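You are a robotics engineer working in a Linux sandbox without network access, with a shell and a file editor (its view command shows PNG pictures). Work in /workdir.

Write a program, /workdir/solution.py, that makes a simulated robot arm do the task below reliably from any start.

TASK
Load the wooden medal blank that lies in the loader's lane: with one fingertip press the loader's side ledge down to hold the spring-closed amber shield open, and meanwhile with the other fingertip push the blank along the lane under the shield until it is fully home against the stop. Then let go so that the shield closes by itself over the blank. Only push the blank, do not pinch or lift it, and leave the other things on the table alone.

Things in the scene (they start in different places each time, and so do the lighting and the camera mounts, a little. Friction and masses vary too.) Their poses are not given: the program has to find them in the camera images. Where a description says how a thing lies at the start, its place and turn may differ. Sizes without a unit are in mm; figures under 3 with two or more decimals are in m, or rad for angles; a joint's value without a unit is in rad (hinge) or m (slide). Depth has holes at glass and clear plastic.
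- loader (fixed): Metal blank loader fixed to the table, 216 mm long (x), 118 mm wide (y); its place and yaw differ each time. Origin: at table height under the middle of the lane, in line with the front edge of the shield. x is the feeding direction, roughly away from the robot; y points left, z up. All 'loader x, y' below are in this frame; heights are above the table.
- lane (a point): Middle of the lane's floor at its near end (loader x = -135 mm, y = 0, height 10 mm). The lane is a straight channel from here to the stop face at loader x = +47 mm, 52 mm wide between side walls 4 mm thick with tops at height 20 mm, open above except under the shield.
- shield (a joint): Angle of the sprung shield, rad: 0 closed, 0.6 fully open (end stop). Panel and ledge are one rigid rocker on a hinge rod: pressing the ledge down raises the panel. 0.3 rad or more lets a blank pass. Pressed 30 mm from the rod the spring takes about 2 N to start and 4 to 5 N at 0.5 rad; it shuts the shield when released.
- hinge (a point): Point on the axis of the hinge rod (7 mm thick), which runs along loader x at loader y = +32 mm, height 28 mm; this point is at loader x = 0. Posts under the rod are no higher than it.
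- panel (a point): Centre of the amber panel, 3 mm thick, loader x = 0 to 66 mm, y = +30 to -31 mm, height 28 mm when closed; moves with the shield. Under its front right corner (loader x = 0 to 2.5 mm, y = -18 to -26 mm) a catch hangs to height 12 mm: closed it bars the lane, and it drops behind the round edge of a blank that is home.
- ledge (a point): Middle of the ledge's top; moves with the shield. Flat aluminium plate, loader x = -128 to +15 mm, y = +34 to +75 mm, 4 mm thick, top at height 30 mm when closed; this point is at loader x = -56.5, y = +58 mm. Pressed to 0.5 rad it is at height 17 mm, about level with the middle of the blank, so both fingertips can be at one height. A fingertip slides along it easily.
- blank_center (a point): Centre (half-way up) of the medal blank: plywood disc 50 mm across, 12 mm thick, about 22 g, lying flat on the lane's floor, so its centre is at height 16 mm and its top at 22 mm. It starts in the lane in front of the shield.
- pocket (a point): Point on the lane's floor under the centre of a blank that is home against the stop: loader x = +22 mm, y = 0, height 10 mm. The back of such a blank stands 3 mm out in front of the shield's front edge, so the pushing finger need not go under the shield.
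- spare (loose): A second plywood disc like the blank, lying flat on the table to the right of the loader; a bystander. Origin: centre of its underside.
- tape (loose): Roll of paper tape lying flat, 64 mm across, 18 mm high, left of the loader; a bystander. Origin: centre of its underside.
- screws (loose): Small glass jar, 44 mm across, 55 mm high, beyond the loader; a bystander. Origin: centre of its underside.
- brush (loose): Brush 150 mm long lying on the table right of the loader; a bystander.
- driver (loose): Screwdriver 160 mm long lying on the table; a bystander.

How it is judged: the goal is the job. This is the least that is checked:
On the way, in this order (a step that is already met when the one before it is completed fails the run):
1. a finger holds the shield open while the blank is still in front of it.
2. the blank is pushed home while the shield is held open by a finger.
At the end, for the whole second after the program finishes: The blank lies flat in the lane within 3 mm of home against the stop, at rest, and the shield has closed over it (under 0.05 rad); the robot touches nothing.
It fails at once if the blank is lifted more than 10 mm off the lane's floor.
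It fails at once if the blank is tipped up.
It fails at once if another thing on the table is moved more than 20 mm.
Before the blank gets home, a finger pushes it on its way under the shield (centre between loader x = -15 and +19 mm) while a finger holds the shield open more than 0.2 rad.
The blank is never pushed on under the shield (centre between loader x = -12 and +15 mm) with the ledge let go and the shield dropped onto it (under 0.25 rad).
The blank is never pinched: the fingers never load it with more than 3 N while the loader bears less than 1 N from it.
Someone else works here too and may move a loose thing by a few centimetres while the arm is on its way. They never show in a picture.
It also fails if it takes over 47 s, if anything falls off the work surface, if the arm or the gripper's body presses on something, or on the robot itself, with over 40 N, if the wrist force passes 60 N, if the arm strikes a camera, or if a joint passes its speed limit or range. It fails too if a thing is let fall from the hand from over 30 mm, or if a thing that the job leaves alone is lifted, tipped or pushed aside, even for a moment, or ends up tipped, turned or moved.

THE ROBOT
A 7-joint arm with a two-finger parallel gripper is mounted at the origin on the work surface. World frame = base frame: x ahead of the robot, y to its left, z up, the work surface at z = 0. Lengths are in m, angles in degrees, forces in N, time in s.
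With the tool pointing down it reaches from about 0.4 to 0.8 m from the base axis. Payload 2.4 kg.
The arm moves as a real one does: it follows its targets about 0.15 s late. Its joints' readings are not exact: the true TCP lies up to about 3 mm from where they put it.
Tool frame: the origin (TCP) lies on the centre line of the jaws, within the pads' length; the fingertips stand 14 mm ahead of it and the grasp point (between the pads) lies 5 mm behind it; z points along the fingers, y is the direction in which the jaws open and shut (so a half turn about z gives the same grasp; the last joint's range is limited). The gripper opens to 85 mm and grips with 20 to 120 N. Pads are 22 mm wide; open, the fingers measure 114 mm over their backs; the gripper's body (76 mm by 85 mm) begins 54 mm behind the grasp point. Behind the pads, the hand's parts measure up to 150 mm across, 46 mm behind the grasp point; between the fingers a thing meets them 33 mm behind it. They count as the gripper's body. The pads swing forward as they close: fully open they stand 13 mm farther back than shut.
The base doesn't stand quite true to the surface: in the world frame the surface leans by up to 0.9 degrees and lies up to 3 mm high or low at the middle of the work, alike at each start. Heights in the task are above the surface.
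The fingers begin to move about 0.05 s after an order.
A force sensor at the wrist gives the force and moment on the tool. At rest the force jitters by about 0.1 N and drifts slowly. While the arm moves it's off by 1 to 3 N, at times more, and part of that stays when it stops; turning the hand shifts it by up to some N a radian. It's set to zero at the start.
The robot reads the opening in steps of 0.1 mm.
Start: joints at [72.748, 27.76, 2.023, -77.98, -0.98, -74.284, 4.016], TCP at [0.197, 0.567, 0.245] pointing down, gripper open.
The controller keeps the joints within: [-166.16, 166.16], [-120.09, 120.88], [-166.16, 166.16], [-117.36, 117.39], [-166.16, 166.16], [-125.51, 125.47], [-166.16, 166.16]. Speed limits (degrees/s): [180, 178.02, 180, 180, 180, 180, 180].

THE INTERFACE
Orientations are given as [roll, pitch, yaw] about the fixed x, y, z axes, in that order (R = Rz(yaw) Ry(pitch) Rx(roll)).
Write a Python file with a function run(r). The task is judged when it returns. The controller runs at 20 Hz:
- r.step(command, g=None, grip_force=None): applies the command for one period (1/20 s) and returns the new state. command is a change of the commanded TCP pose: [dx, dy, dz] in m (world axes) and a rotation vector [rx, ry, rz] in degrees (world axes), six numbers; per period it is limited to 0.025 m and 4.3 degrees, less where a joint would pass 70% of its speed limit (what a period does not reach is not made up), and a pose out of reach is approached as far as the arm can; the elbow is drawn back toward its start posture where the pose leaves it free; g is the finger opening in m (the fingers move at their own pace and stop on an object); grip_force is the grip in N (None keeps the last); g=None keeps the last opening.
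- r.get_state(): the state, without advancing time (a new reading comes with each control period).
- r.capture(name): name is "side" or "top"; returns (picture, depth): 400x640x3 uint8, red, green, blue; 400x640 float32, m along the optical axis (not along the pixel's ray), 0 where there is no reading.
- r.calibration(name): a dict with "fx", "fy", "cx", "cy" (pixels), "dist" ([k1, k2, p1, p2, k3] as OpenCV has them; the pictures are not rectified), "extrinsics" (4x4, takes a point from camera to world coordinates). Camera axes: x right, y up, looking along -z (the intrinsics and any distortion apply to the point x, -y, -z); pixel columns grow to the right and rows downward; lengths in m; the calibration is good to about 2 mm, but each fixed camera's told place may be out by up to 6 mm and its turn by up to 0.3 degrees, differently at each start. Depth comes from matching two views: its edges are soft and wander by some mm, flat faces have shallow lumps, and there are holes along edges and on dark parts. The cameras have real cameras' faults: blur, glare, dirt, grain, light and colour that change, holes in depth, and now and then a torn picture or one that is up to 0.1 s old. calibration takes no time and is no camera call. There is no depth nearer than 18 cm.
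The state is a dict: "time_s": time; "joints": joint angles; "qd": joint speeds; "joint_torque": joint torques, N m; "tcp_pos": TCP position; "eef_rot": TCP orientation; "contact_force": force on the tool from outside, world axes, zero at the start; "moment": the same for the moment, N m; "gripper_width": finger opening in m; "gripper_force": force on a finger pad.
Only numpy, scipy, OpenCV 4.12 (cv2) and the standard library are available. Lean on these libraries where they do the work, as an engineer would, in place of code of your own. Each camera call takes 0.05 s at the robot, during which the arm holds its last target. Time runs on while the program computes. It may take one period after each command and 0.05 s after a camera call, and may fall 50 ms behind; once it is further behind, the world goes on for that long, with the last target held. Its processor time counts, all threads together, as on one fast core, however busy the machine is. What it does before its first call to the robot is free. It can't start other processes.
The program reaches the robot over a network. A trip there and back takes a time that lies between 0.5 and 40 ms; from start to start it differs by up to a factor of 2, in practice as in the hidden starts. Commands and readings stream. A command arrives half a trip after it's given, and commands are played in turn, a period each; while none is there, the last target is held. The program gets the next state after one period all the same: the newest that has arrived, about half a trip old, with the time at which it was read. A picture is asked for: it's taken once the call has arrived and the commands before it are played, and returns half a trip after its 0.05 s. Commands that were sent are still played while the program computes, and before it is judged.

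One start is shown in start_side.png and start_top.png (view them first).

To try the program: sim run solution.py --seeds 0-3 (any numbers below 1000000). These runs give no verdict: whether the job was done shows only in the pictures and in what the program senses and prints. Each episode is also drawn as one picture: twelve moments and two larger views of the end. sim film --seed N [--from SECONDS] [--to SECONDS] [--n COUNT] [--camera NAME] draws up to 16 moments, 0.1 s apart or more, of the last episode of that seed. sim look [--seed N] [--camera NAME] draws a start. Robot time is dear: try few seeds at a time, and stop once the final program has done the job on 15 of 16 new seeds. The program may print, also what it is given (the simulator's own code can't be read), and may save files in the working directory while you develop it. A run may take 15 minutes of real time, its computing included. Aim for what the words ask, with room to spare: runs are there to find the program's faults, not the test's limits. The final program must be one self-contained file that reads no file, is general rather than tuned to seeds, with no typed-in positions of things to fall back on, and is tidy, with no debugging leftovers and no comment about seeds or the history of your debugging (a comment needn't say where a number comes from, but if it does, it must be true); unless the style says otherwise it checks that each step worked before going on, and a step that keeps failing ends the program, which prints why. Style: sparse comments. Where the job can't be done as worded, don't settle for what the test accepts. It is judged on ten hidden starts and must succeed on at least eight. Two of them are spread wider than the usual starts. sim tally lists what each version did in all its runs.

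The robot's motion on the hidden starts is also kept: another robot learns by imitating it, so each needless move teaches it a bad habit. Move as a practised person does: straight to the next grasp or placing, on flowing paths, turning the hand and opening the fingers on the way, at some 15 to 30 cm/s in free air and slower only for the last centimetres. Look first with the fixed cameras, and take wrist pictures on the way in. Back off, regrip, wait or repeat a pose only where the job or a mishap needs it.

View /workdir/start_side.png

View /workdir/start_top.png

```bash
cd /workdir; ls -la; sim --help; sim run --help; sim look --help; sim film --help; nproc; python -c "import sys; print(sys.version)"; pip list 2>/dev/null
```

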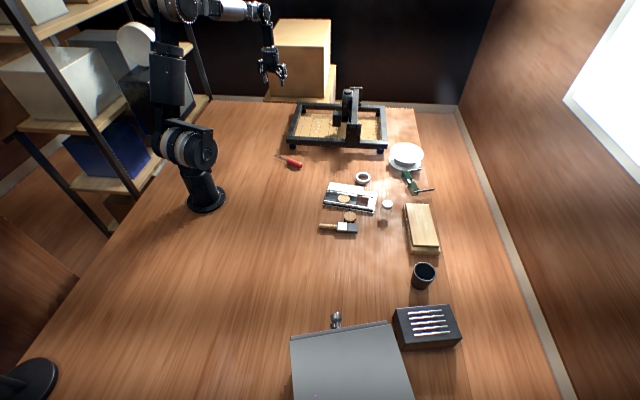

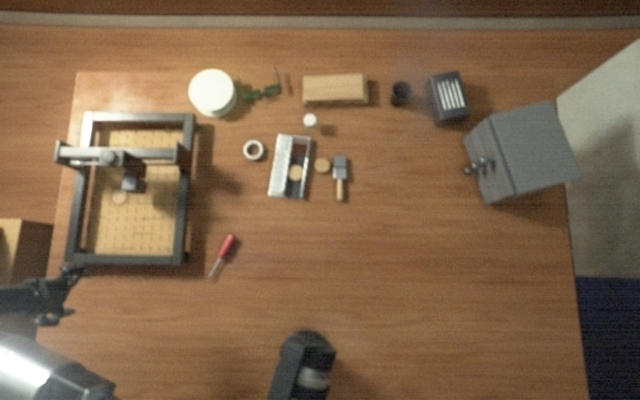

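```text
total 652
drwxr-xr-x  3 agent agent   4096 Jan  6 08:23 .
drwxr-xr-x 23 root  root    4096 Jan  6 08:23 ..
drwxr-xr-x  2 agent agent   4096 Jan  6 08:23 pics
-rw-r--r--  1 agent agent 329471 Jan  1  1970 start_side.png
-rw-r--r--  1 agent agent 322899 Jan  1  1970 start_top.png
usage: sim [-h] {run,look,film,tally} ...

positional arguments:
  {run,look,film,tally}

options:
  -h, --help            show this help message and exit
usage: sim run [-h] [--seeds SEEDS] [--film] program

positional arguments:
  program

options:
  -h, --help     show this help message and exit
  --seeds SEEDS
  --film
usage: sim look [-h] [--seed SEED] [--camera CAMERA]

options:
  -h, --help       show this help message and exit
  --seed SEED
  --camera CAMERA
usage: sim film [-h] [--seed SEED] [--from START] [--to STOP] [--n N]
                [--camera CAMERA]

options:
  -h, --help       show this help message and exit
  --seed SEED
  --from START
  --to STOP
  --n N
  --camera CAMERA
4
3.13.15 (main, Aug  5 2026, 12:25:43) [GCC 15.3.0]
```

```bash
cd /workdir; mkdir -p data; cat > grab.py <<'E'
import numpy as np, pickle, time, os
def run(r):
    d={'cal':{n:r.calibration(n) for n in('side','top')},'state':r.get_state()}
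    for n in('side','top'):
        d[n]=[r.capture(n) for _ in range(4)]
    print(r.get_state()); print(d['cal']); print([a for a in dir(r) if a[0]!='_'])
    k=len(os.listdir('data'))
    pickle.dump(d,open('data/g%d_%d.pkl'%(k,int(abs(d['cal']['top']['extrinsics'][0][3])*1e6)),'wb'))
E
time sim run grab.py --seeds 0-5; ls data pics; sim tally
```

```text
seed 0: ran (1.82 s)
  peaks (forces smoothed over 0.04 s; joint_speed as a share of its limit): {'wrist_N': 0.02, 'joint_speed': 0.0}
  printed:
    {'time_s': 0.5167, 'joints': array([ 72.7486525 ,  27.81811964,   2.02628503, -77.97982745,
            -0.97466937, -74.28411312,   4.01665302]), 'qd': array([ 0.05915604, -0.03082297, -0.15134629, -0.00245434,  0.02351814,
            0.03114987, -0.03792762]), 'joint_torque': array([ 1.06441901e-03, -3.48447029e+01, -1.51365727e+00,  1.66694449e+01,
           -6.12014044e-01,  4.14985823e-02, -3.68411497e-03]), 'tcp_pos': array([0.19705959, 0.56666578, 0.24464202]), 'eef_rot': array([-1.79997021e+02,  6.54315725e-02,  7.08242903e+01]), 'contact_force': array([ 0.09168744, -0.08671009, -0.01747996]), 'moment': array([0.00776665, 0.00057151, 0.00061348]), 'gripper_force': 0.0, 'gripper_width': 0.085396}
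    {'side': {'fx': 291.3, 'fy': 291.3, 'cx': 319.65555555555557, 'cy': 205.48888888888888, 'dist': array([0., 0., 0., 0., 0.]), 'extrinsics': array([[ 0.99669123, -0.05268531,  0.0618938 ,  0.57409387],
           [ 0.08042127,  0.74966531, -0.65691274, -0.8111845 ],
           [-0.01178999,  0.65971675,  0.75142186,  0.91580049],
           [ 0.        ,  0.        ,  0.        ,  1.        ]])}, 'top': {'fx': 366.47777777777776, 'fy': 366.47777777777776, 'cx': 319.5, 'cy': 199.5, 'dist': array([-0.05,  0.06,  0.  ,  0.  ,  0.  ]), 'extrinsics': array([[ 0.02194124,  0.97650093, -0.21439335,  0.25177997],
           [-0.99971099,  0.02353701,  0.00489294, -0.04438337],
           [ 0.00982414,  0.21422403,  0.97673515,  1.18292638],
           [ 0.        ,  0.        ,  0.        ,  1.        ]])}}
    ['Unreachable', 'calibration', 'capture', 'get_state', 'step']
seed 1: ran (1.78 s)
  peaks (forces smoothed over 0.04 s; joint_speed as a share of its limit): {'wrist_N': 0.02, 'joint_speed': 0.0}
  printed:
    {'time_s': 0.4833, 'joints': array([ 72.74849793,  27.81796597,   2.02634768, -77.97990539,
            -0.97475676, -74.28419311,   4.01661486]), 'qd': array([ 9.31009839e-02, -6.61275311e-02, -1.30184921e-04, -1.88605626e-02,
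            2.48730546e-02,  2.71072760e-01, -1.07069352e-01]), 'joint_torque': array([ 1.20101217e-02, -3.48785398e+01, -1.56829158e+00,  1.66367704e+01,
           -5.90587995e-01,  7.06272873e-03, -1.25266133e-02]), 'tcp_pos': array([0.19706076, 0.56666454, 0.24464312]), 'eef_rot': array([-1.79997081e+02,  6.54306851e-02,  7.08242543e+01]), 'contact_force': array([ 0.01080424, -0.04271603, -0.01560465]), 'moment': array([-0.00695234,  0.00282367,  0.01286343]), 'gripper_force': 0.0, 'gripper_width': 0.085396}
    {'side': {'fx': 291.3, 'fy': 291.3, 'cx': 319.65555555555557, 'cy': 205.48888888888888, 'dist': array([0., 0., 0., 0., 0.]), 'extrinsics': array([[ 0.99216693, -0.08748814,  0.0891662 ,  0.59056825],
           [ 0.12470303,  0.7356363 , -0.66579905, -0.81377546],
           [-0.00734438,  0.6717031 ,  0.74078405,  0.91162388],
           [ 0.        ,  0.        ,  0.        ,  1.        ]])}, 'top': {'fx': 366.47777777777776, 'fy': 366.47777777777776, 'cx': 319.5, 'cy': 199.5, 'dist': array([-0.05,  0.06,  0.  ,  0.  ,  0.  ]), 'extrinsics': array([[-0.11232213,  0.96885999, -0.22066729,  0.25112295],
           [-0.99365991, -0.10842781,  0.02972179, -0.02381957],
           [ 0.00486979,  0.22260665,  0.97489618,  1.16468742],
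           [ 0.        ,  0.        ,  0.        ,  1.        ]])}}
    ['Unreachable', 'calibration', 'capture', 'get_state', 'step']
seed 2: ran (1.86 s)
  peaks (forces smoothed over 0.04 s; joint_speed as a share of its limit): {'wrist_N': 0.02, 'joint_speed': 0.0}
  printed:
    {'time_s': 0.55, 'joints': array([ 72.74844128,  27.81802522,   2.02628724, -77.97976366,
            -0.97467468, -74.28394744,   4.0164648 ]), 'qd': array([-0.08573779, -0.13642001,  0.00487542,  0.02894979,  0.01668952,
           -0.05508725, -0.00817101]), 'joint_torque': array([-1.51879503e-02, -3.48695157e+01, -1.50656780e+00,  1.66391246e+01,
           -5.78641005e-01,  5.20852420e-02,  2.83529272e-02]), 'tcp_pos': array([0.19706205, 0.56666637, 0.24464345]), 'eef_rot': array([-1.79997006e+02,  6.51079485e-02,  7.08242697e+01]), 'contact_force': array([ 0.00433082, -0.06597946,  0.07510832]), 'moment': array([ 0.00273775,  0.00604803, -0.00637194]), 'gripper_force': 0.0, 'gripper_width': 0.085396}
    {'side': {'fx': 291.3, 'fy': 291.3, 'cx': 319.65555555555557, 'cy': 205.48888888888888, 'dist': array([0., 0., 0., 0., 0.]), 'extrinsics': array([[ 0.99356098, -0.09468499,  0.06222007,  0.57557479],
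           [ 0.11188433,  0.73346376, -0.67045717, -0.80281544],
           [ 0.01784607,  0.67310153,  0.73933473,  0.91969245],
           [ 0.        ,  0.        ,  0.        ,  1.        ]])}, 'top': {'fx': 366.47777777777776, 'fy': 366.47777777777776, 'cx': 319.5, 'cy': 199.5, 'dist': array([-0.05,  0.06,  0.  ,  0.  ,  0.  ]), 'extrinsics': array([[ 0.1375652 ,  0.96671959, -0.21570594,  0.24894311],
           [-0.99047683,  0.13549469, -0.02443036, -0.05247   ],
           [ 0.0056097 ,  0.2170125 ,  0.97615271,  1.16611237],
           [ 0.        ,  0.        ,  0.        ,  1.        ]])}}
    ['Unreachable', 'calibration', 'capture', 'get_state', 'step']
seed 3: ran (1.79 s)
  peaks (forces smoothed over 0.04 s; joint_speed as a share of its limit): {'wrist_N': 0.02, 'joint_speed': 0.0}
  printed:
    {'time_s': 0.4917, 'joints': array([ 72.74852874,  27.81796078,   2.02635978, -77.97989895,
            -0.97455826, -74.28403844,   4.01638274]), 'qd': array([ 0.04399931, -0.00801135,  0.00565882,  0.0172127 ,  0.08436403,
            0.10993918,  0.0233667 ]), 'joint_torque': array([-2.03470703e-02, -3.48885002e+01, -1.50271402e+00,  1.66411154e+01,
           -6.45932390e-01,  4.66201608e-02, -8.38448214e-03]), 'tcp_pos': array([0.1970596 , 0.56666574, 0.24464305]), 'eef_rot': array([-1.79996873e+02,  6.52782268e-02,  7.08244741e+01]), 'contact_force': array([-0.03578761, -0.03843992, -0.01940389]), 'moment': array([-0.00507086,  0.00310256,  0.00382576]), 'gripper_force': 0.0, 'gripper_width': 0.085396}
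    {'side': {'fx': 291.3, 'fy': 291.3, 'cx': 319.65555555555557, 'cy': 205.48888888888888, 'dist': array([0., 0., 0., 0., 0.]), 'extrinsics': array([[ 0.99135478, -0.10237392,  0.08206873,  0.59150436],
           [ 0.1310082 ,  0.73775557, -0.66223377, -0.80072168],
           [ 0.00724881,  0.66726029,  0.74478934,  0.90851604],
           [ 0.        ,  0.        ,  0.        ,  1.        ]])}, 'top': {'fx': 366.47777777777776, 'fy': 366.47777777777776, 'cx': 319.5, 'cy': 199.5, 'dist': array([-0.05,  0.06,  0.  ,  0.  ,  0.  ]), 'extrinsics': array([[ 1.47236656e-02,  9.84590377e-01, -1.74255568e-01,
             2.77878270e-01],
           [-9.99888454e-01,  1.49355237e-02, -9.55511341e-05,
            -5.57820767e-02],
           [ 2.50851943e-03,  1.74237537e-01,  9.84700456e-01,
             1.19901703e+00],
           [ 0.00000000e+00,  0.00000000e+00,  0.00000000e+00,
             1.00000000e+00]])}}
    ['Unreachable', 'calibration', 'capture', 'get_state', 'step']
seed 4: ran (1.8 s)
  peaks (forces smoothed over 0.04 s; joint_speed as a share of its limit): {'wrist_N': 0.02, 'joint_speed': 0.0}
  printed:
    {'time_s': 0.5, 'joints': array([ 72.74859632,  27.81824808,   2.02623046, -77.97993541,
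            -0.97454939, -74.28408475,   4.01643781]), 'qd': array([-0.00310942, -0.0657807 ,  0.16552767, -0.1403271 ,  0.05686938,
            0.10752663,  0.10154624]), 'joint_torque': array([ 2.35521525e-04, -3.49030229e+01, -1.49269911e+00,  1.66272902e+01,
           -6.18143266e-01,  5.02536662e-02,  1.42539661e-02]), 'tcp_pos': array([0.19705982, 0.56666484, 0.24463989]), 'eef_rot': array([-1.79996940e+02,  6.56465148e-02,  7.08243703e+01]), 'contact_force': array([0.04024706, 0.01951533, 0.11267223]), 'moment': array([-0.01544215, -0.00680529, -0.00986186]), 'gripper_force': 0.0, 'gripper_width': 0.085396}
    {'side': {'fx': 291.3, 'fy': 291.3, 'cx': 319.65555555555557, 'cy': 205.48888888888888, 'dist': array([0., 0., 0., 0., 0.]), 'extrinsics': array([[ 0.99858898, -0.02913175,  0.04440029,  0.56710368],
           [ 0.05106628,  0.75617802, -0.65237032, -0.80230526],
           [-0.01456983,  0.65371717,  0.75659869,  0.90967938],
           [ 0.        ,  0.        ,  0.        ,  1.        ]])}, 'top': {'fx': 366.47777777777776, 'fy': 366.47777777777776, 'cx': 319.5, 'cy': 199.5, 'dist': array([-0.05,  0.06,  0.  ,  0.  ,  0.  ]), 'extrinsics': array([[-2.97653024e-02,  9.76187451e-01, -2.14876912e-01,
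             2.67834325e-01],
           [-9.99556885e-01, -2.91226530e-02,  6.15675523e-03,
            -5.28477566e-02],
           [-2.47638543e-04,  2.14964955e-01,  9.76621732e-01,
             1.18863697e+00],
           [ 0.00000000e+00,  0.00000000e+00,  0.00000000e+00,
             1.00000000e+00]])}}
    ['Unreachable', 'calibration', 'capture', 'get_state', 'step']
seed 5: ran (1.83 s)
  peaks (forces smoothed over 0.04 s; joint_speed as a share of its limit): {'wrist_N': 0.02, 'joint_speed': 0.0}
  printed:
    {'time_s': 0.525, 'joints': array([ 72.74839234,  27.81812273,   2.02645018, -77.97975826,
            -0.97439372, -74.28424819,   4.01635333]), 'qd': array([-6.98285728e-02,  4.31806382e-05,  1.44832306e-01,  5.71893009e-02,
            1.32150056e-01, -1.07156912e-01, -4.20688443e-02]), 'joint_torque': array([-5.01713357e-02, -3.49307186e+01, -1.47427565e+00,  1.66733265e+01,
           -6.28503290e-01,  1.76260964e-02,  2.92952483e-02]), 'tcp_pos': array([0.19705934, 0.56666568, 0.24464212]), 'eef_rot': array([-1.79996684e+02,  6.55213741e-02,  7.08244002e+01]), 'contact_force': array([ 0.14431661, -0.04550146, -0.09948282]), 'moment': array([-0.00143732, -0.00676456, -0.00885383]), 'gripper_force': 0.0, 'gripper_width': 0.085396}
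    {'side': {'fx': 291.3, 'fy': 291.3, 'cx': 319.65555555555557, 'cy': 205.48888888888888, 'dist': array([0., 0., 0., 0., 0.]), 'extrinsics': array([[ 0.99362563, -0.07615771,  0.0831151 ,  0.58053104],
           [ 0.11224375,  0.73679658, -0.66673243, -0.81410772],
           [-0.01046211,  0.67181158,  0.74064819,  0.92992246],
           [ 0.        ,  0.        ,  0.        ,  1.        ]])}, 'top': {'fx': 366.47777777777776, 'fy': 366.47777777777776, 'cx': 319.5, 'cy': 199.5, 'dist': array([-0.05,  0.06,  0.  ,  0.  ,  0.  ]), 'extrinsics': array([[-0.03584383,  0.9779682 , -0.20565362,  0.25499111],
           [-0.9993413 , -0.03390791,  0.01293128, -0.04457231],
           [ 0.0056731 ,  0.20598166,  0.97853941,  1.19628225],
           [ 0.        ,  0.        ,  0.        ,  1.        ]])}}
    ['Unreachable', 'calibration', 'capture', 'get_state', 'step']
6 run
data:
g0_277878.pkl
g1_248943.pkl
g2_251779.pkl
g3_251122.pkl
g4_267834.pkl
g5_254991.pkl

pics:
version 1, grab.py: 6 runs, on seeds 0-5; peak wrist force 0 N, highest fall 0 mm, largest shift of a thing to be left alone 0 mm
The program as it stands hasn't run.

real	0m14.201s
user	0m0.023s
sys	0m0.008s
```

```bash
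cd /workdir; cat > v.py <<'E'
import numpy as np,pickle,glob,cv2
def load(): return [pickle.load(open(f,'rb')) for f in sorted(glob.glob('data/g*.pkl'))]
def proj(c,P):
    T=np.linalg.inv(c['extrinsics']); p=(P@T[:3,:3].T+T[:3,3])*[1,-1,-1]
    K=np.array([[c['fx'],0,c['cx']],[0,c['fy'],c['cy']],[0,0,1]])
    return cv2.projectPoints(p.reshape(-1,3),np.zeros(3),np.zeros(3),K,c['dist'])[0].reshape(P.shape[:-1]+(2,))
def cloud(c,d):
    K=np.array([[c['fx'],0,c['cx']],[0,c['fy'],c['cy']],[0,0,1]])
    u,v=np.meshgrid(np.arange(640.),np.arange(400.))
    n=cv2.undistortPoints(np.stack([u,v],-1).reshape(-1,1,2),K,c['dist']).reshape(400,640,2)
    p=np.dstack([n[...,0]*d,-n[...,1]*d,-d]); T=c['extrinsics']
    return p@T[:3,:3].T+T[:3,3]
if __name__=='__main__':
  D=load()
  for n in('top','side'):
    rows=[]
    for d in D:
        c=d['cal'][n]; u,v=proj(c,np.array([[.58,0,0.]]))[0].astype(int)
        im=np.mean([a[0] for a in d[n]],0).astype(np.uint8)[...,::-1]
        dd=np.array([a[1] for a in d[n]]); dm=dd.sum(0)/np.maximum((dd>0).sum(0),1)
        z=cloud(c,dm)[...,2]; zi=cv2.applyColorMap(np.clip((z+.01)/.05*255,0,255).astype(np.uint8),cv2.COLORMAP_TURBO); zi[dm==0]=0
        s=np.s_[v-50:v+50,u-60:u+60]
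        rows.append(np.hstack([cv2.resize(a[s],None,fx=4,fy=4,interpolation=i) for a,i in((im,cv2.INTER_CUBIC),(zi,cv2.INTER_NEAREST))]))
    cv2.imwrite(n+'.png',np.vstack([np.hstack(rows[i:i+2]) for i in(0,2,4)]))
E
python v.py
```

View /workdir/top.png

View /workdir/side.png

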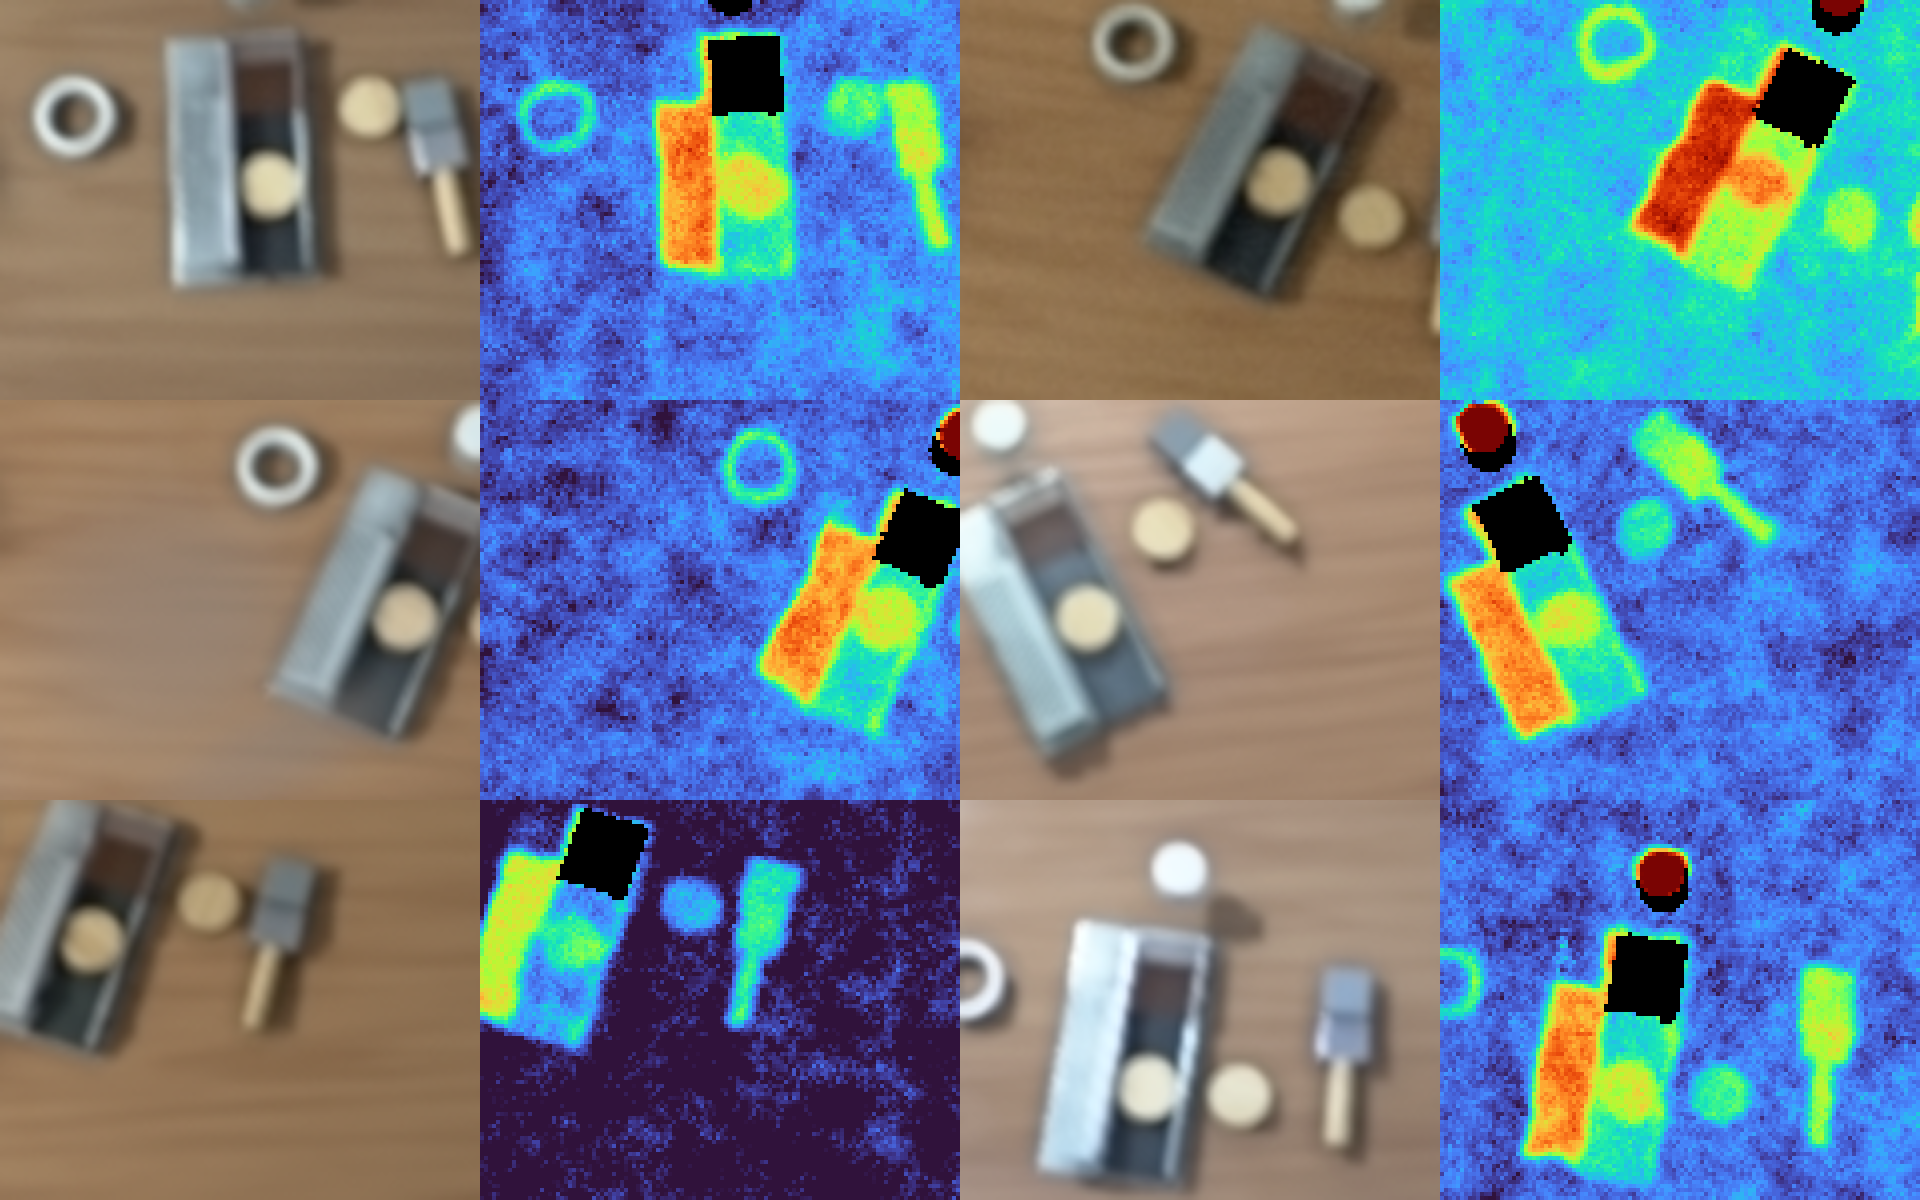

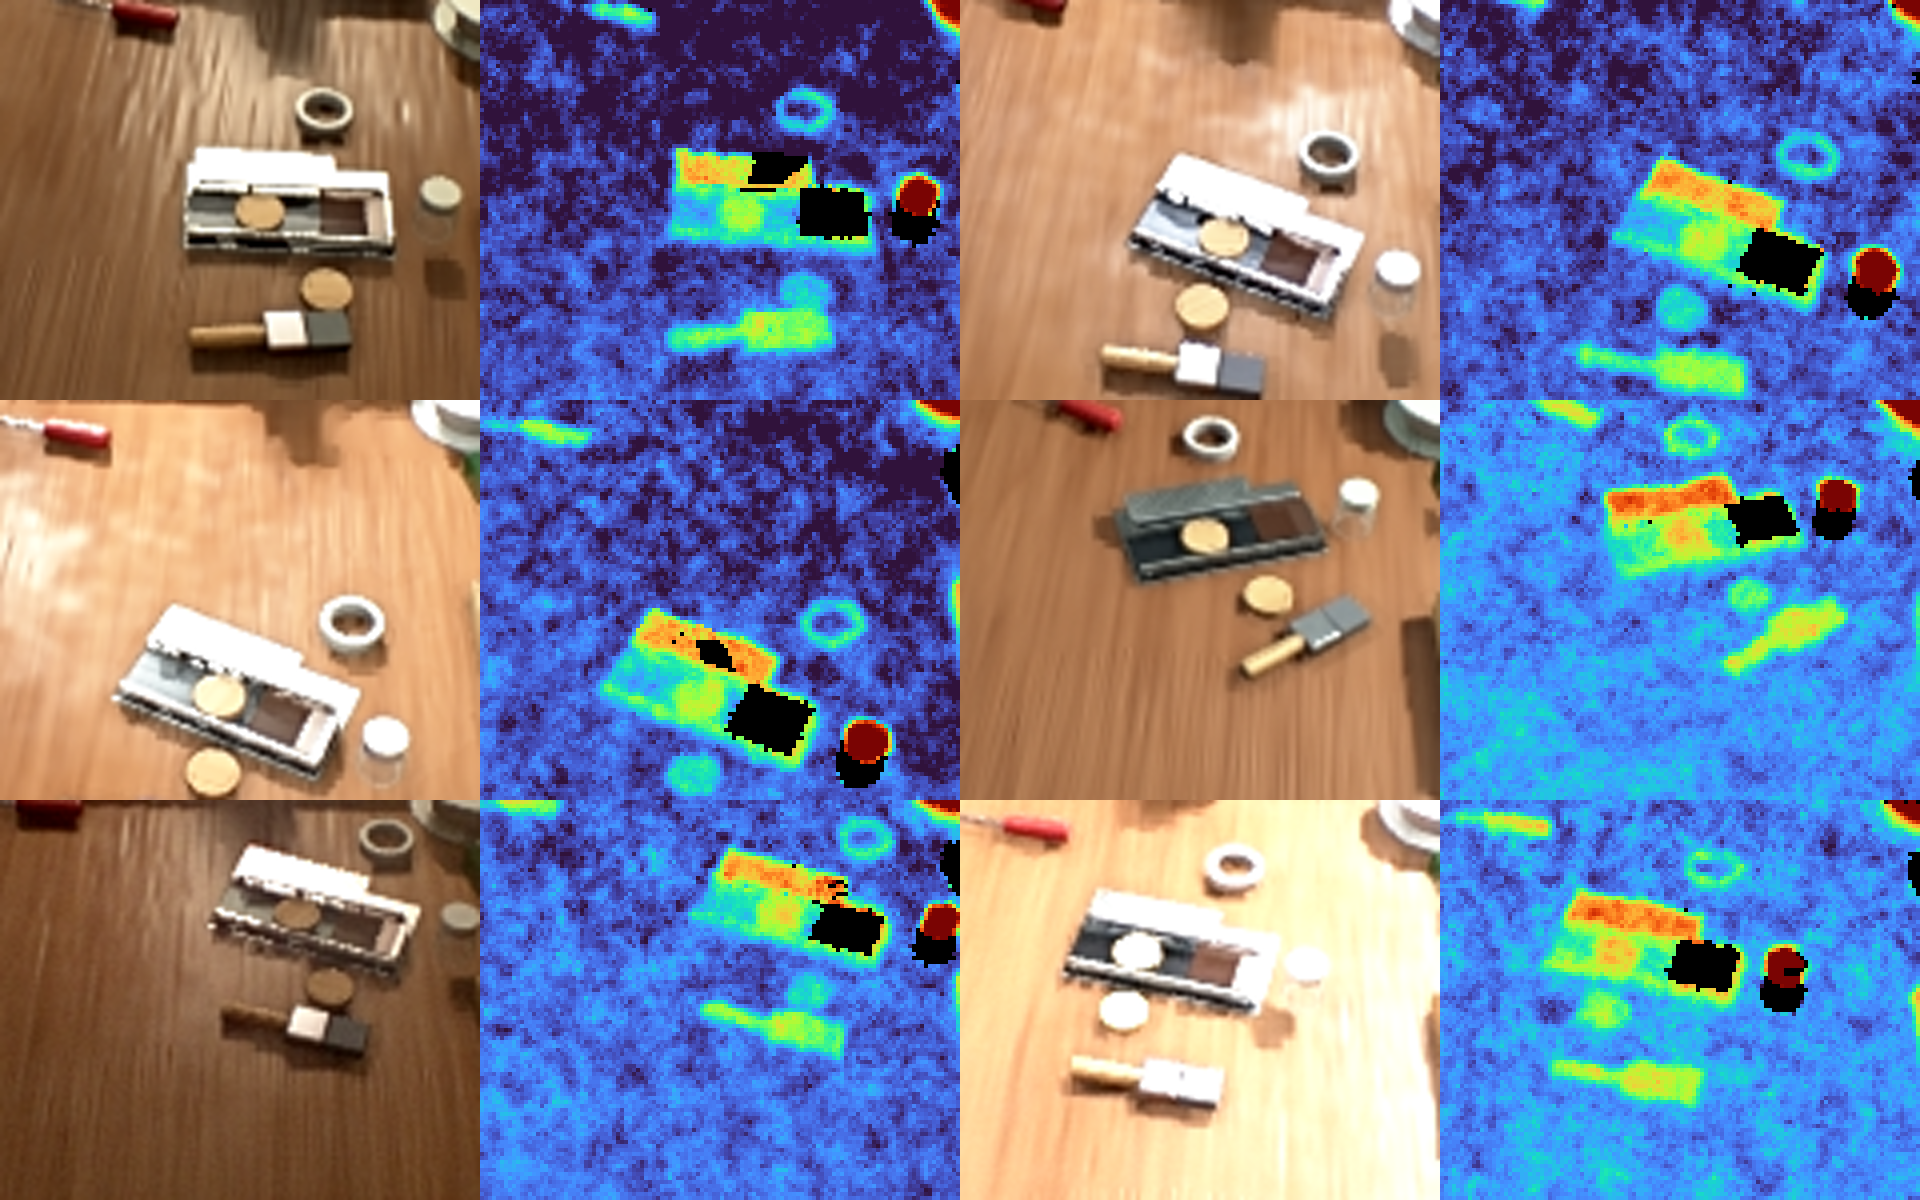

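```bash
cd /workdir; cat > per.py <<'E'
import cv2
import numpy as np
from scipy.optimize import least_squares
from scipy.special import ndtr

CELL = 0.004
AREA = (0.25, 0.90, -0.40, 0.40)


def rot2(a):
    return np.array([[np.cos(a), -np.sin(a)], [np.sin(a), np.cos(a)]])


class Camera:
    def __init__(self, r, name):
        c = r.calibration(name)
        self.r, self.name = r, name
        K = np.array([[c["fx"], 0, c["cx"]], [0, c["fy"], c["cy"]], [0, 0, 1]])
        uv = np.dstack(np.meshgrid(np.arange(640.0), np.arange(400.0))).reshape(-1, 1, 2)
        n = cv2.undistortPoints(uv, K, np.asarray(c["dist"], float)).reshape(-1, 2)
        T = np.asarray(c["extrinsics"])
        self.eye = T[:3, 3]
        rays = np.c_[n[:, 0], -n[:, 1], -np.ones(len(n))] @ T[:3, :3].T
        hit = self.eye - rays * (self.eye[2] / np.minimum(rays[:, 2:], -1e-6))
        self.keep = np.flatnonzero((hit[:, 0] > AREA[0]) & (hit[:, 0] < AREA[1]) & (hit[:, 1] > AREA[2]) & (hit[:, 1] < AREA[3]))
        self.rays = rays[self.keep]

    def depth(self, frames):
        d = np.array([self.r.capture(self.name)[1].ravel()[self.keep] for _ in range(frames)])
        n = (d > 0).sum(0)
        return np.where(2 * n > frames, d.sum(0) / np.maximum(n, 1), np.nan)

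    def fit_table(self, depth, centre=None):
        p = (self.eye + self.rays * depth[:, None])[np.isfinite(depth)]
        if centre is not None:
            p = p[np.linalg.norm(p[:, :2] - centre, axis=1) < 0.22]
        p = p[::3]
        A = np.c_[p[:, :2], np.ones(len(p))]
        plane = np.array([0, 0, np.median(p[:, 2])])
        for tol in (0.012, 0.007, 0.005, 0.005):
            ok = np.abs(p[:, 2] - A @ plane) < tol
            plane = np.linalg.lstsq(A[ok], p[ok, 2], rcond=None)[0]
        self.plane = plane

    def points(self, depth):
        """World x, y, height above the table, and whether the pixel is a hole (put at the panel's height)."""
        n = np.array([-self.plane[0], -self.plane[1], 1])
        h0, dh = self.eye @ n - self.plane[2], self.rays @ n
        hole = np.isnan(depth)
        d = np.where(hole, (0.028 - h0) / dh, depth)
        return self.eye[:2] + self.rays[:, :2] * d[:, None], h0 + dh * d, hole


def box(q, x0, x1, y0, y1, s):
    return (ndtr((q[..., 0] - x0) / s) - ndtr((q[..., 0] - x1) / s)) * (ndtr((q[..., 1] - y0) / s) - ndtr((q[..., 1] - y1) / s))


def model(q, blank_x=None, s=0.003):
    h = 0.003 * box(q, -0.137, 0.079, -0.038, 0.080, s)
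    h += 0.017 * box(q, -0.135, 0.066, -0.030, 0.030, s) - 0.010 * box(q, -0.135, 0.047, -0.026, 0.026, s)
    h += 0.027 * box(q, -0.128, 0.015, 0.030, 0.075, s) + 0.027 * box(q, 0.015, 0.066, 0.030, 0.0355, s)
    if blank_x is not None:
        h += 0.012 * ndtr((0.025 - np.hypot(q[..., 0] - blank_x, q[..., 1])) / s)
    panel = box(q, 0, 0.066, -0.031, 0.030, s)
    return h + panel * (0.028 - h), panel


def coarse(xy, h, hole):
    shape = (int((AREA[1] - AREA[0]) / CELL) + 1, int((AREA[3] - AREA[2]) / CELL) + 1)
    ij = np.round((xy - AREA[::2]) / CELL).astype(int)
    ok = ((ij >= 0) & (ij < shape)).all(1)
    k = np.ravel_multi_index(ij[ok].T, shape)
    def grid(w):
        return cv2.GaussianBlur(np.bincount(k, w, np.prod(shape)).reshape(shape).astype(np.float32), (0, 0), 0.8)
    n = grid(None) + 1e-4
    img = np.dstack([grid(np.clip(h[ok], 0, 0.05)) / n, 0.015 * grid(hole[ok]) / n])
    g = np.dstack(np.meshgrid(*[np.arange(-32, 33) * CELL] * 2, indexing="ij"))
    mid = np.array([-0.03, 0.02])
    best = (-1,)
    for yaw in np.radians(np.arange(-75, 76, 5)):
        q = g @ rot2(yaw) + mid
        mh, mp = model(q, -0.06)
        t = np.dstack([mh, 0.015 * mp]).astype(np.float32)
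        s = cv2.matchTemplate(img, t, cv2.TM_CCOEFF_NORMED)
        i = np.unravel_index(np.argmax(s), s.shape)
        if s[i] > best[0]:
            best = (s[i], *((np.array(i) + 32) * CELL + AREA[::2] - rot2(yaw) @ mid), yaw)
    return best


def find_blank(q, h, hole):
    m = (np.abs(q[:, 1]) < 0.020) & (q[:, 0] > -0.135) & (q[:, 0] < -0.004) & ~hole & (h < 0.035)
    q, h = q[m], h[m]
    xs = np.arange(-0.115, -0.015, 0.001)
    disc = ndtr((0.025 - np.hypot(q[:, 0] - xs[:, None], q[:, 1])) / 0.003)
    disc -= disc.mean(1, keepdims=True)
    rise = disc @ h / (disc ** 2).sum(1)
    i = np.argmax(rise * np.linalg.norm(disc, axis=1))
    return xs[i], rise[i]


def refine(xy, h, hole, pose):
    q = (xy - pose[:2]) @ rot2(pose[2])
    m = (q[:, 0] > -0.150) & (q[:, 0] < 0.080) & (q[:, 1] > -0.042) & (q[:, 1] < 0.090)
    bx, _ = find_blank(q, h, hole)
    xy, h, hole = xy[m], h[m], hole[m]
    def res(p):
        mh, mp = model((xy - p[:2]) @ rot2(p[2]), p[3])
        return np.r_[(mh - h)[~hole], 0.010 * (mp - hole)]
    f = least_squares(res, [*pose, bx], loss="soft_l1", f_scale=0.003, x_scale=[1, 1, 10, 1], max_nfev=15, ftol=1e-4)
    return f.x, np.sqrt(np.mean(f.fun ** 2))
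E
cat > t1.py <<'E'
from per import *; from v import *; import time
np.set_printoptions(precision=4,suppress=True,linewidth=150)
class R:
    def __init__(s,d): s.d=d; s.i=0
    def calibration(s,n): return s.d['cal'][n]
    def capture(s,n): s.i+=1; return s.d[n][s.i%4]
acc={n:[] for n in('top','side')}; col={n:[] for n in acc}
for d in load():
    r=R(d); out=[]
    for n in('top','side'):
        c=Camera(r,n); t=time.time(); dep=c.depth(3); c.fit_table(dep); P=c.points(dep); b=coarse(*P); t1=time.time()
        c.fit_table(dep,b[1:3]);P=c.points(dep); p,e=refine(*P,np.array(b[1:]))
        print(n,round(b[0],2),p,round(e,4),'plane',np.degrees(c.plane[:2]),round(c.plane@[.58,0,1],4),find_blank((P[0]-p[:2])@rot2(p[2]),*P[1:]),round(t1-t,2),round(time.time()-t1,2)); out.append(p)
        acc[n].append(np.c_[(P[0]-p[:2])@rot2(p[2]),P[1],P[2]])
        g=np.dstack(np.meshgrid(np.arange(-.16,.1,.0005),np.arange(.1,-.06,-.0005))); w=g@rot2(p[2]).T+p[:2]
        W=np.dstack([w,w@c.plane[:2]+c.plane[2]+.022]); uv=proj(d['cal'][n],W).astype(np.float32)
        im=cv2.remap(np.mean([a[0] for a in d[n]],0).astype(np.uint8)[...,::-1].copy(),uv,None,cv2.INTER_CUBIC)
        cv2.circle(im,(int((p[3]+.16)/.0005),200),50,(0,0,255),1); cv2.line(im,(0,200),(520,200),(0,255,0)); col[n].append(im)
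    print('   diff',out[0]-out[1])
ims=[]
from scipy.stats import binned_statistic_2d as B
for n in acc:
    a=np.vstack(acc[n]); z=B(a[:,1],a[:,0],a[:,2],bins=[np.arange(-.06,.1001,.002),np.arange(-.16,.1001,.002)])[0][::-1]
    ims.append(cv2.resize(cv2.applyColorMap(np.clip(np.nan_to_num(z)/.035*255,0,255).astype(np.uint8),cv2.COLORMAP_TURBO),None,fx=6,fy=6,interpolation=0))
    if n=='top':
        print((z[:,25:35].mean(1)*1000).round(0)); print((z[46:54].mean(0)*1000).round(0)); print((z[18:26].mean(0)*1000).round(0))
cv2.imwrite('a.png',np.hstack(ims)); cv2.imwrite('b.png',np.vstack([np.hstack(col[n][i:i+3]) for n in col for i in(0,3)]))
E
OMP_NUM_THREADS=1 python t1.py
```

View /workdir/a.png

View /workdir/b.png

```text
top 0.95 [ 0.6549 -0.0187  0.071  -0.0619] 0.0024 plane [-0.2179 -0.6137] -0.0025 (np.float64(-0.06099999999999996), np.float64(0.01317471798060395)) 0.15 0.03
side 0.87 [ 0.659  -0.0121  0.0677 -0.0606] 0.0042 plane [ 0.1259 -0.5965] -0.0074 (np.float64(-0.06099999999999996), np.float64(0.011345162089349537)) 0.13 0.02
   diff [-0.0041 -0.0066  0.0033 -0.0013]
top 0.93 [ 0.6444 -0.0738 -0.3253 -0.0461] 0.0023 plane [-0.0484 -0.3603] 0.0038 (np.float64(-0.045999999999999944), np.float64(0.012545566522383639)) 0.14 0.03
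side 0.87 [ 0.6494 -0.0661 -0.3046 -0.0457] 0.0039 plane [ 0.1102 -0.248 ] -0.0052 (np.float64(-0.045999999999999944), np.float64(0.011577822306759297)) 0.14 0.03
   diff [-0.0049 -0.0077 -0.0208 -0.0004]
top 0.89 [ 0.6049 -0.149  -0.3891 -0.0429] 0.0025 plane [-0.1745 -0.3546] -0.0037 (np.float64(-0.04299999999999994), np.float64(0.012324033370297457)) 0.14 0.04
side 0.83 [ 0.5996 -0.1457 -0.3602 -0.0398] 0.0044 plane [-0.3208 -0.2209] -0.0059 (np.float64(-0.03999999999999994), np.float64(0.01203597653372275)) 0.14 0.03
   diff [ 0.0052 -0.0033 -0.0289 -0.0032]
top 0.94 [ 0.6248  0.1144  0.3634 -0.0556] 0.0022 plane [-0.1779 -0.3025] -0.003 (np.float64(-0.05599999999999995), np.float64(0.011401348628346613)) 0.14 0.03
side 0.9 [ 0.6302  0.1052  0.3742 -0.0576] 0.0039 plane [-0.2835 -0.3872] -0.0009 (np.float64(-0.056999999999999953), np.float64(0.014004495811491836)) 0.14 0.04
   diff [-0.0054  0.0092 -0.0109  0.002 ]
top 0.93 [ 0.6815  0.1104 -0.3116 -0.0486] 0.0028 plane [-0.1276 -0.3961] -0.0102 (np.float64(-0.048999999999999946), np.float64(0.009802854334339394)) 0.14 0.04
side 0.86 [ 0.6823  0.1082 -0.3189 -0.0458] 0.0046 plane [-0.1749 -0.1445] -0.0034 (np.float64(-0.045999999999999944), np.float64(0.012372120892601405)) 0.13 0.03
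   diff [-0.0007  0.0022  0.0073 -0.0028]
top 0.92 [ 0.5705  0.0381 -0.1662 -0.067 ] 0.0027 plane [-0.0591 -0.2574] -0.0035 (np.float64(-0.06699999999999996), np.float64(0.011187724452076034)) 0.14 0.04
side 0.89 [ 0.5663  0.0394 -0.1782 -0.0643] 0.0039 plane [ 0.0858 -0.1738] -0.0003 (np.float64(-0.06399999999999996), np.float64(0.013669223911038432)) 0.14 0.03
   diff [ 0.0042 -0.0013  0.012  -0.0026]
[nan -1. -2. -2. nan nan nan nan nan  6. nan nan nan nan 25. nan nan 29. nan 29. nan nan 29. nan 30. nan 29. 30. 30. nan nan 30. 29. 26. 27. 21. 17.
 nan 11. nan nan 12. nan nan nan  9.  9. nan 10. nan nan nan nan  9. nan  9. nan nan nan 10. nan nan 12. 13. 12. 11.  7.  5.  2. nan  0. -1. nan nan
 nan nan nan -2. nan nan]
[nan  0. nan -0.  1. nan  1. nan  1.  3.  4.  5.  7. nan  9. 11. nan 10. nan  9. 10. 10. nan nan 10. nan  9. 10. nan nan nan  9. 11. 10. 11. 13. 14.
 14. 14. 14. 15. 16. nan 17. 18. 19. 20. 22. 21. 23. 22. 22. nan nan nan nan nan nan nan 20. nan nan nan nan nan 15. nan nan 12. nan nan nan  9. nan
  9. nan 10. nan 18. 20. nan 23. nan nan nan 28. nan nan nan nan nan nan 28. nan 28. nan 28. 28. 28. nan nan 28. 28. 28. nan nan nan 28. nan nan 28.
 28. nan nan nan nan nan nan nan nan nan  2.  7.  8.  9.  9. 21. 20. 25. 24.]
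[nan nan nan  0. nan  0.  0. nan  0.  1.  2.  2. nan  3.  7. 14. 21. 27. 28. nan 30. 30. nan nan 31. 29. nan 30. 30. nan nan nan 29. nan nan 30. nan
 29. nan 30. 31. 29. nan 30. nan 30. nan nan 30. nan 30. nan 31. nan nan nan 30. nan 31. nan 30. 30. nan nan 30. 31. 31. 30. nan 30. 29. 30. nan 29.
 29. 29. nan nan 29. 30. nan nan nan nan nan 24. nan nan nan nan nan  8.  5. nan nan  7.  4.  3. nan nan  7. nan  2. nan nan  1.  1.  1.  1. nan  1.
  2. nan nan nan  1. nan  1. nan  0. nan -1. -0. -1. -0. -2. -1. nan nan nan]
```

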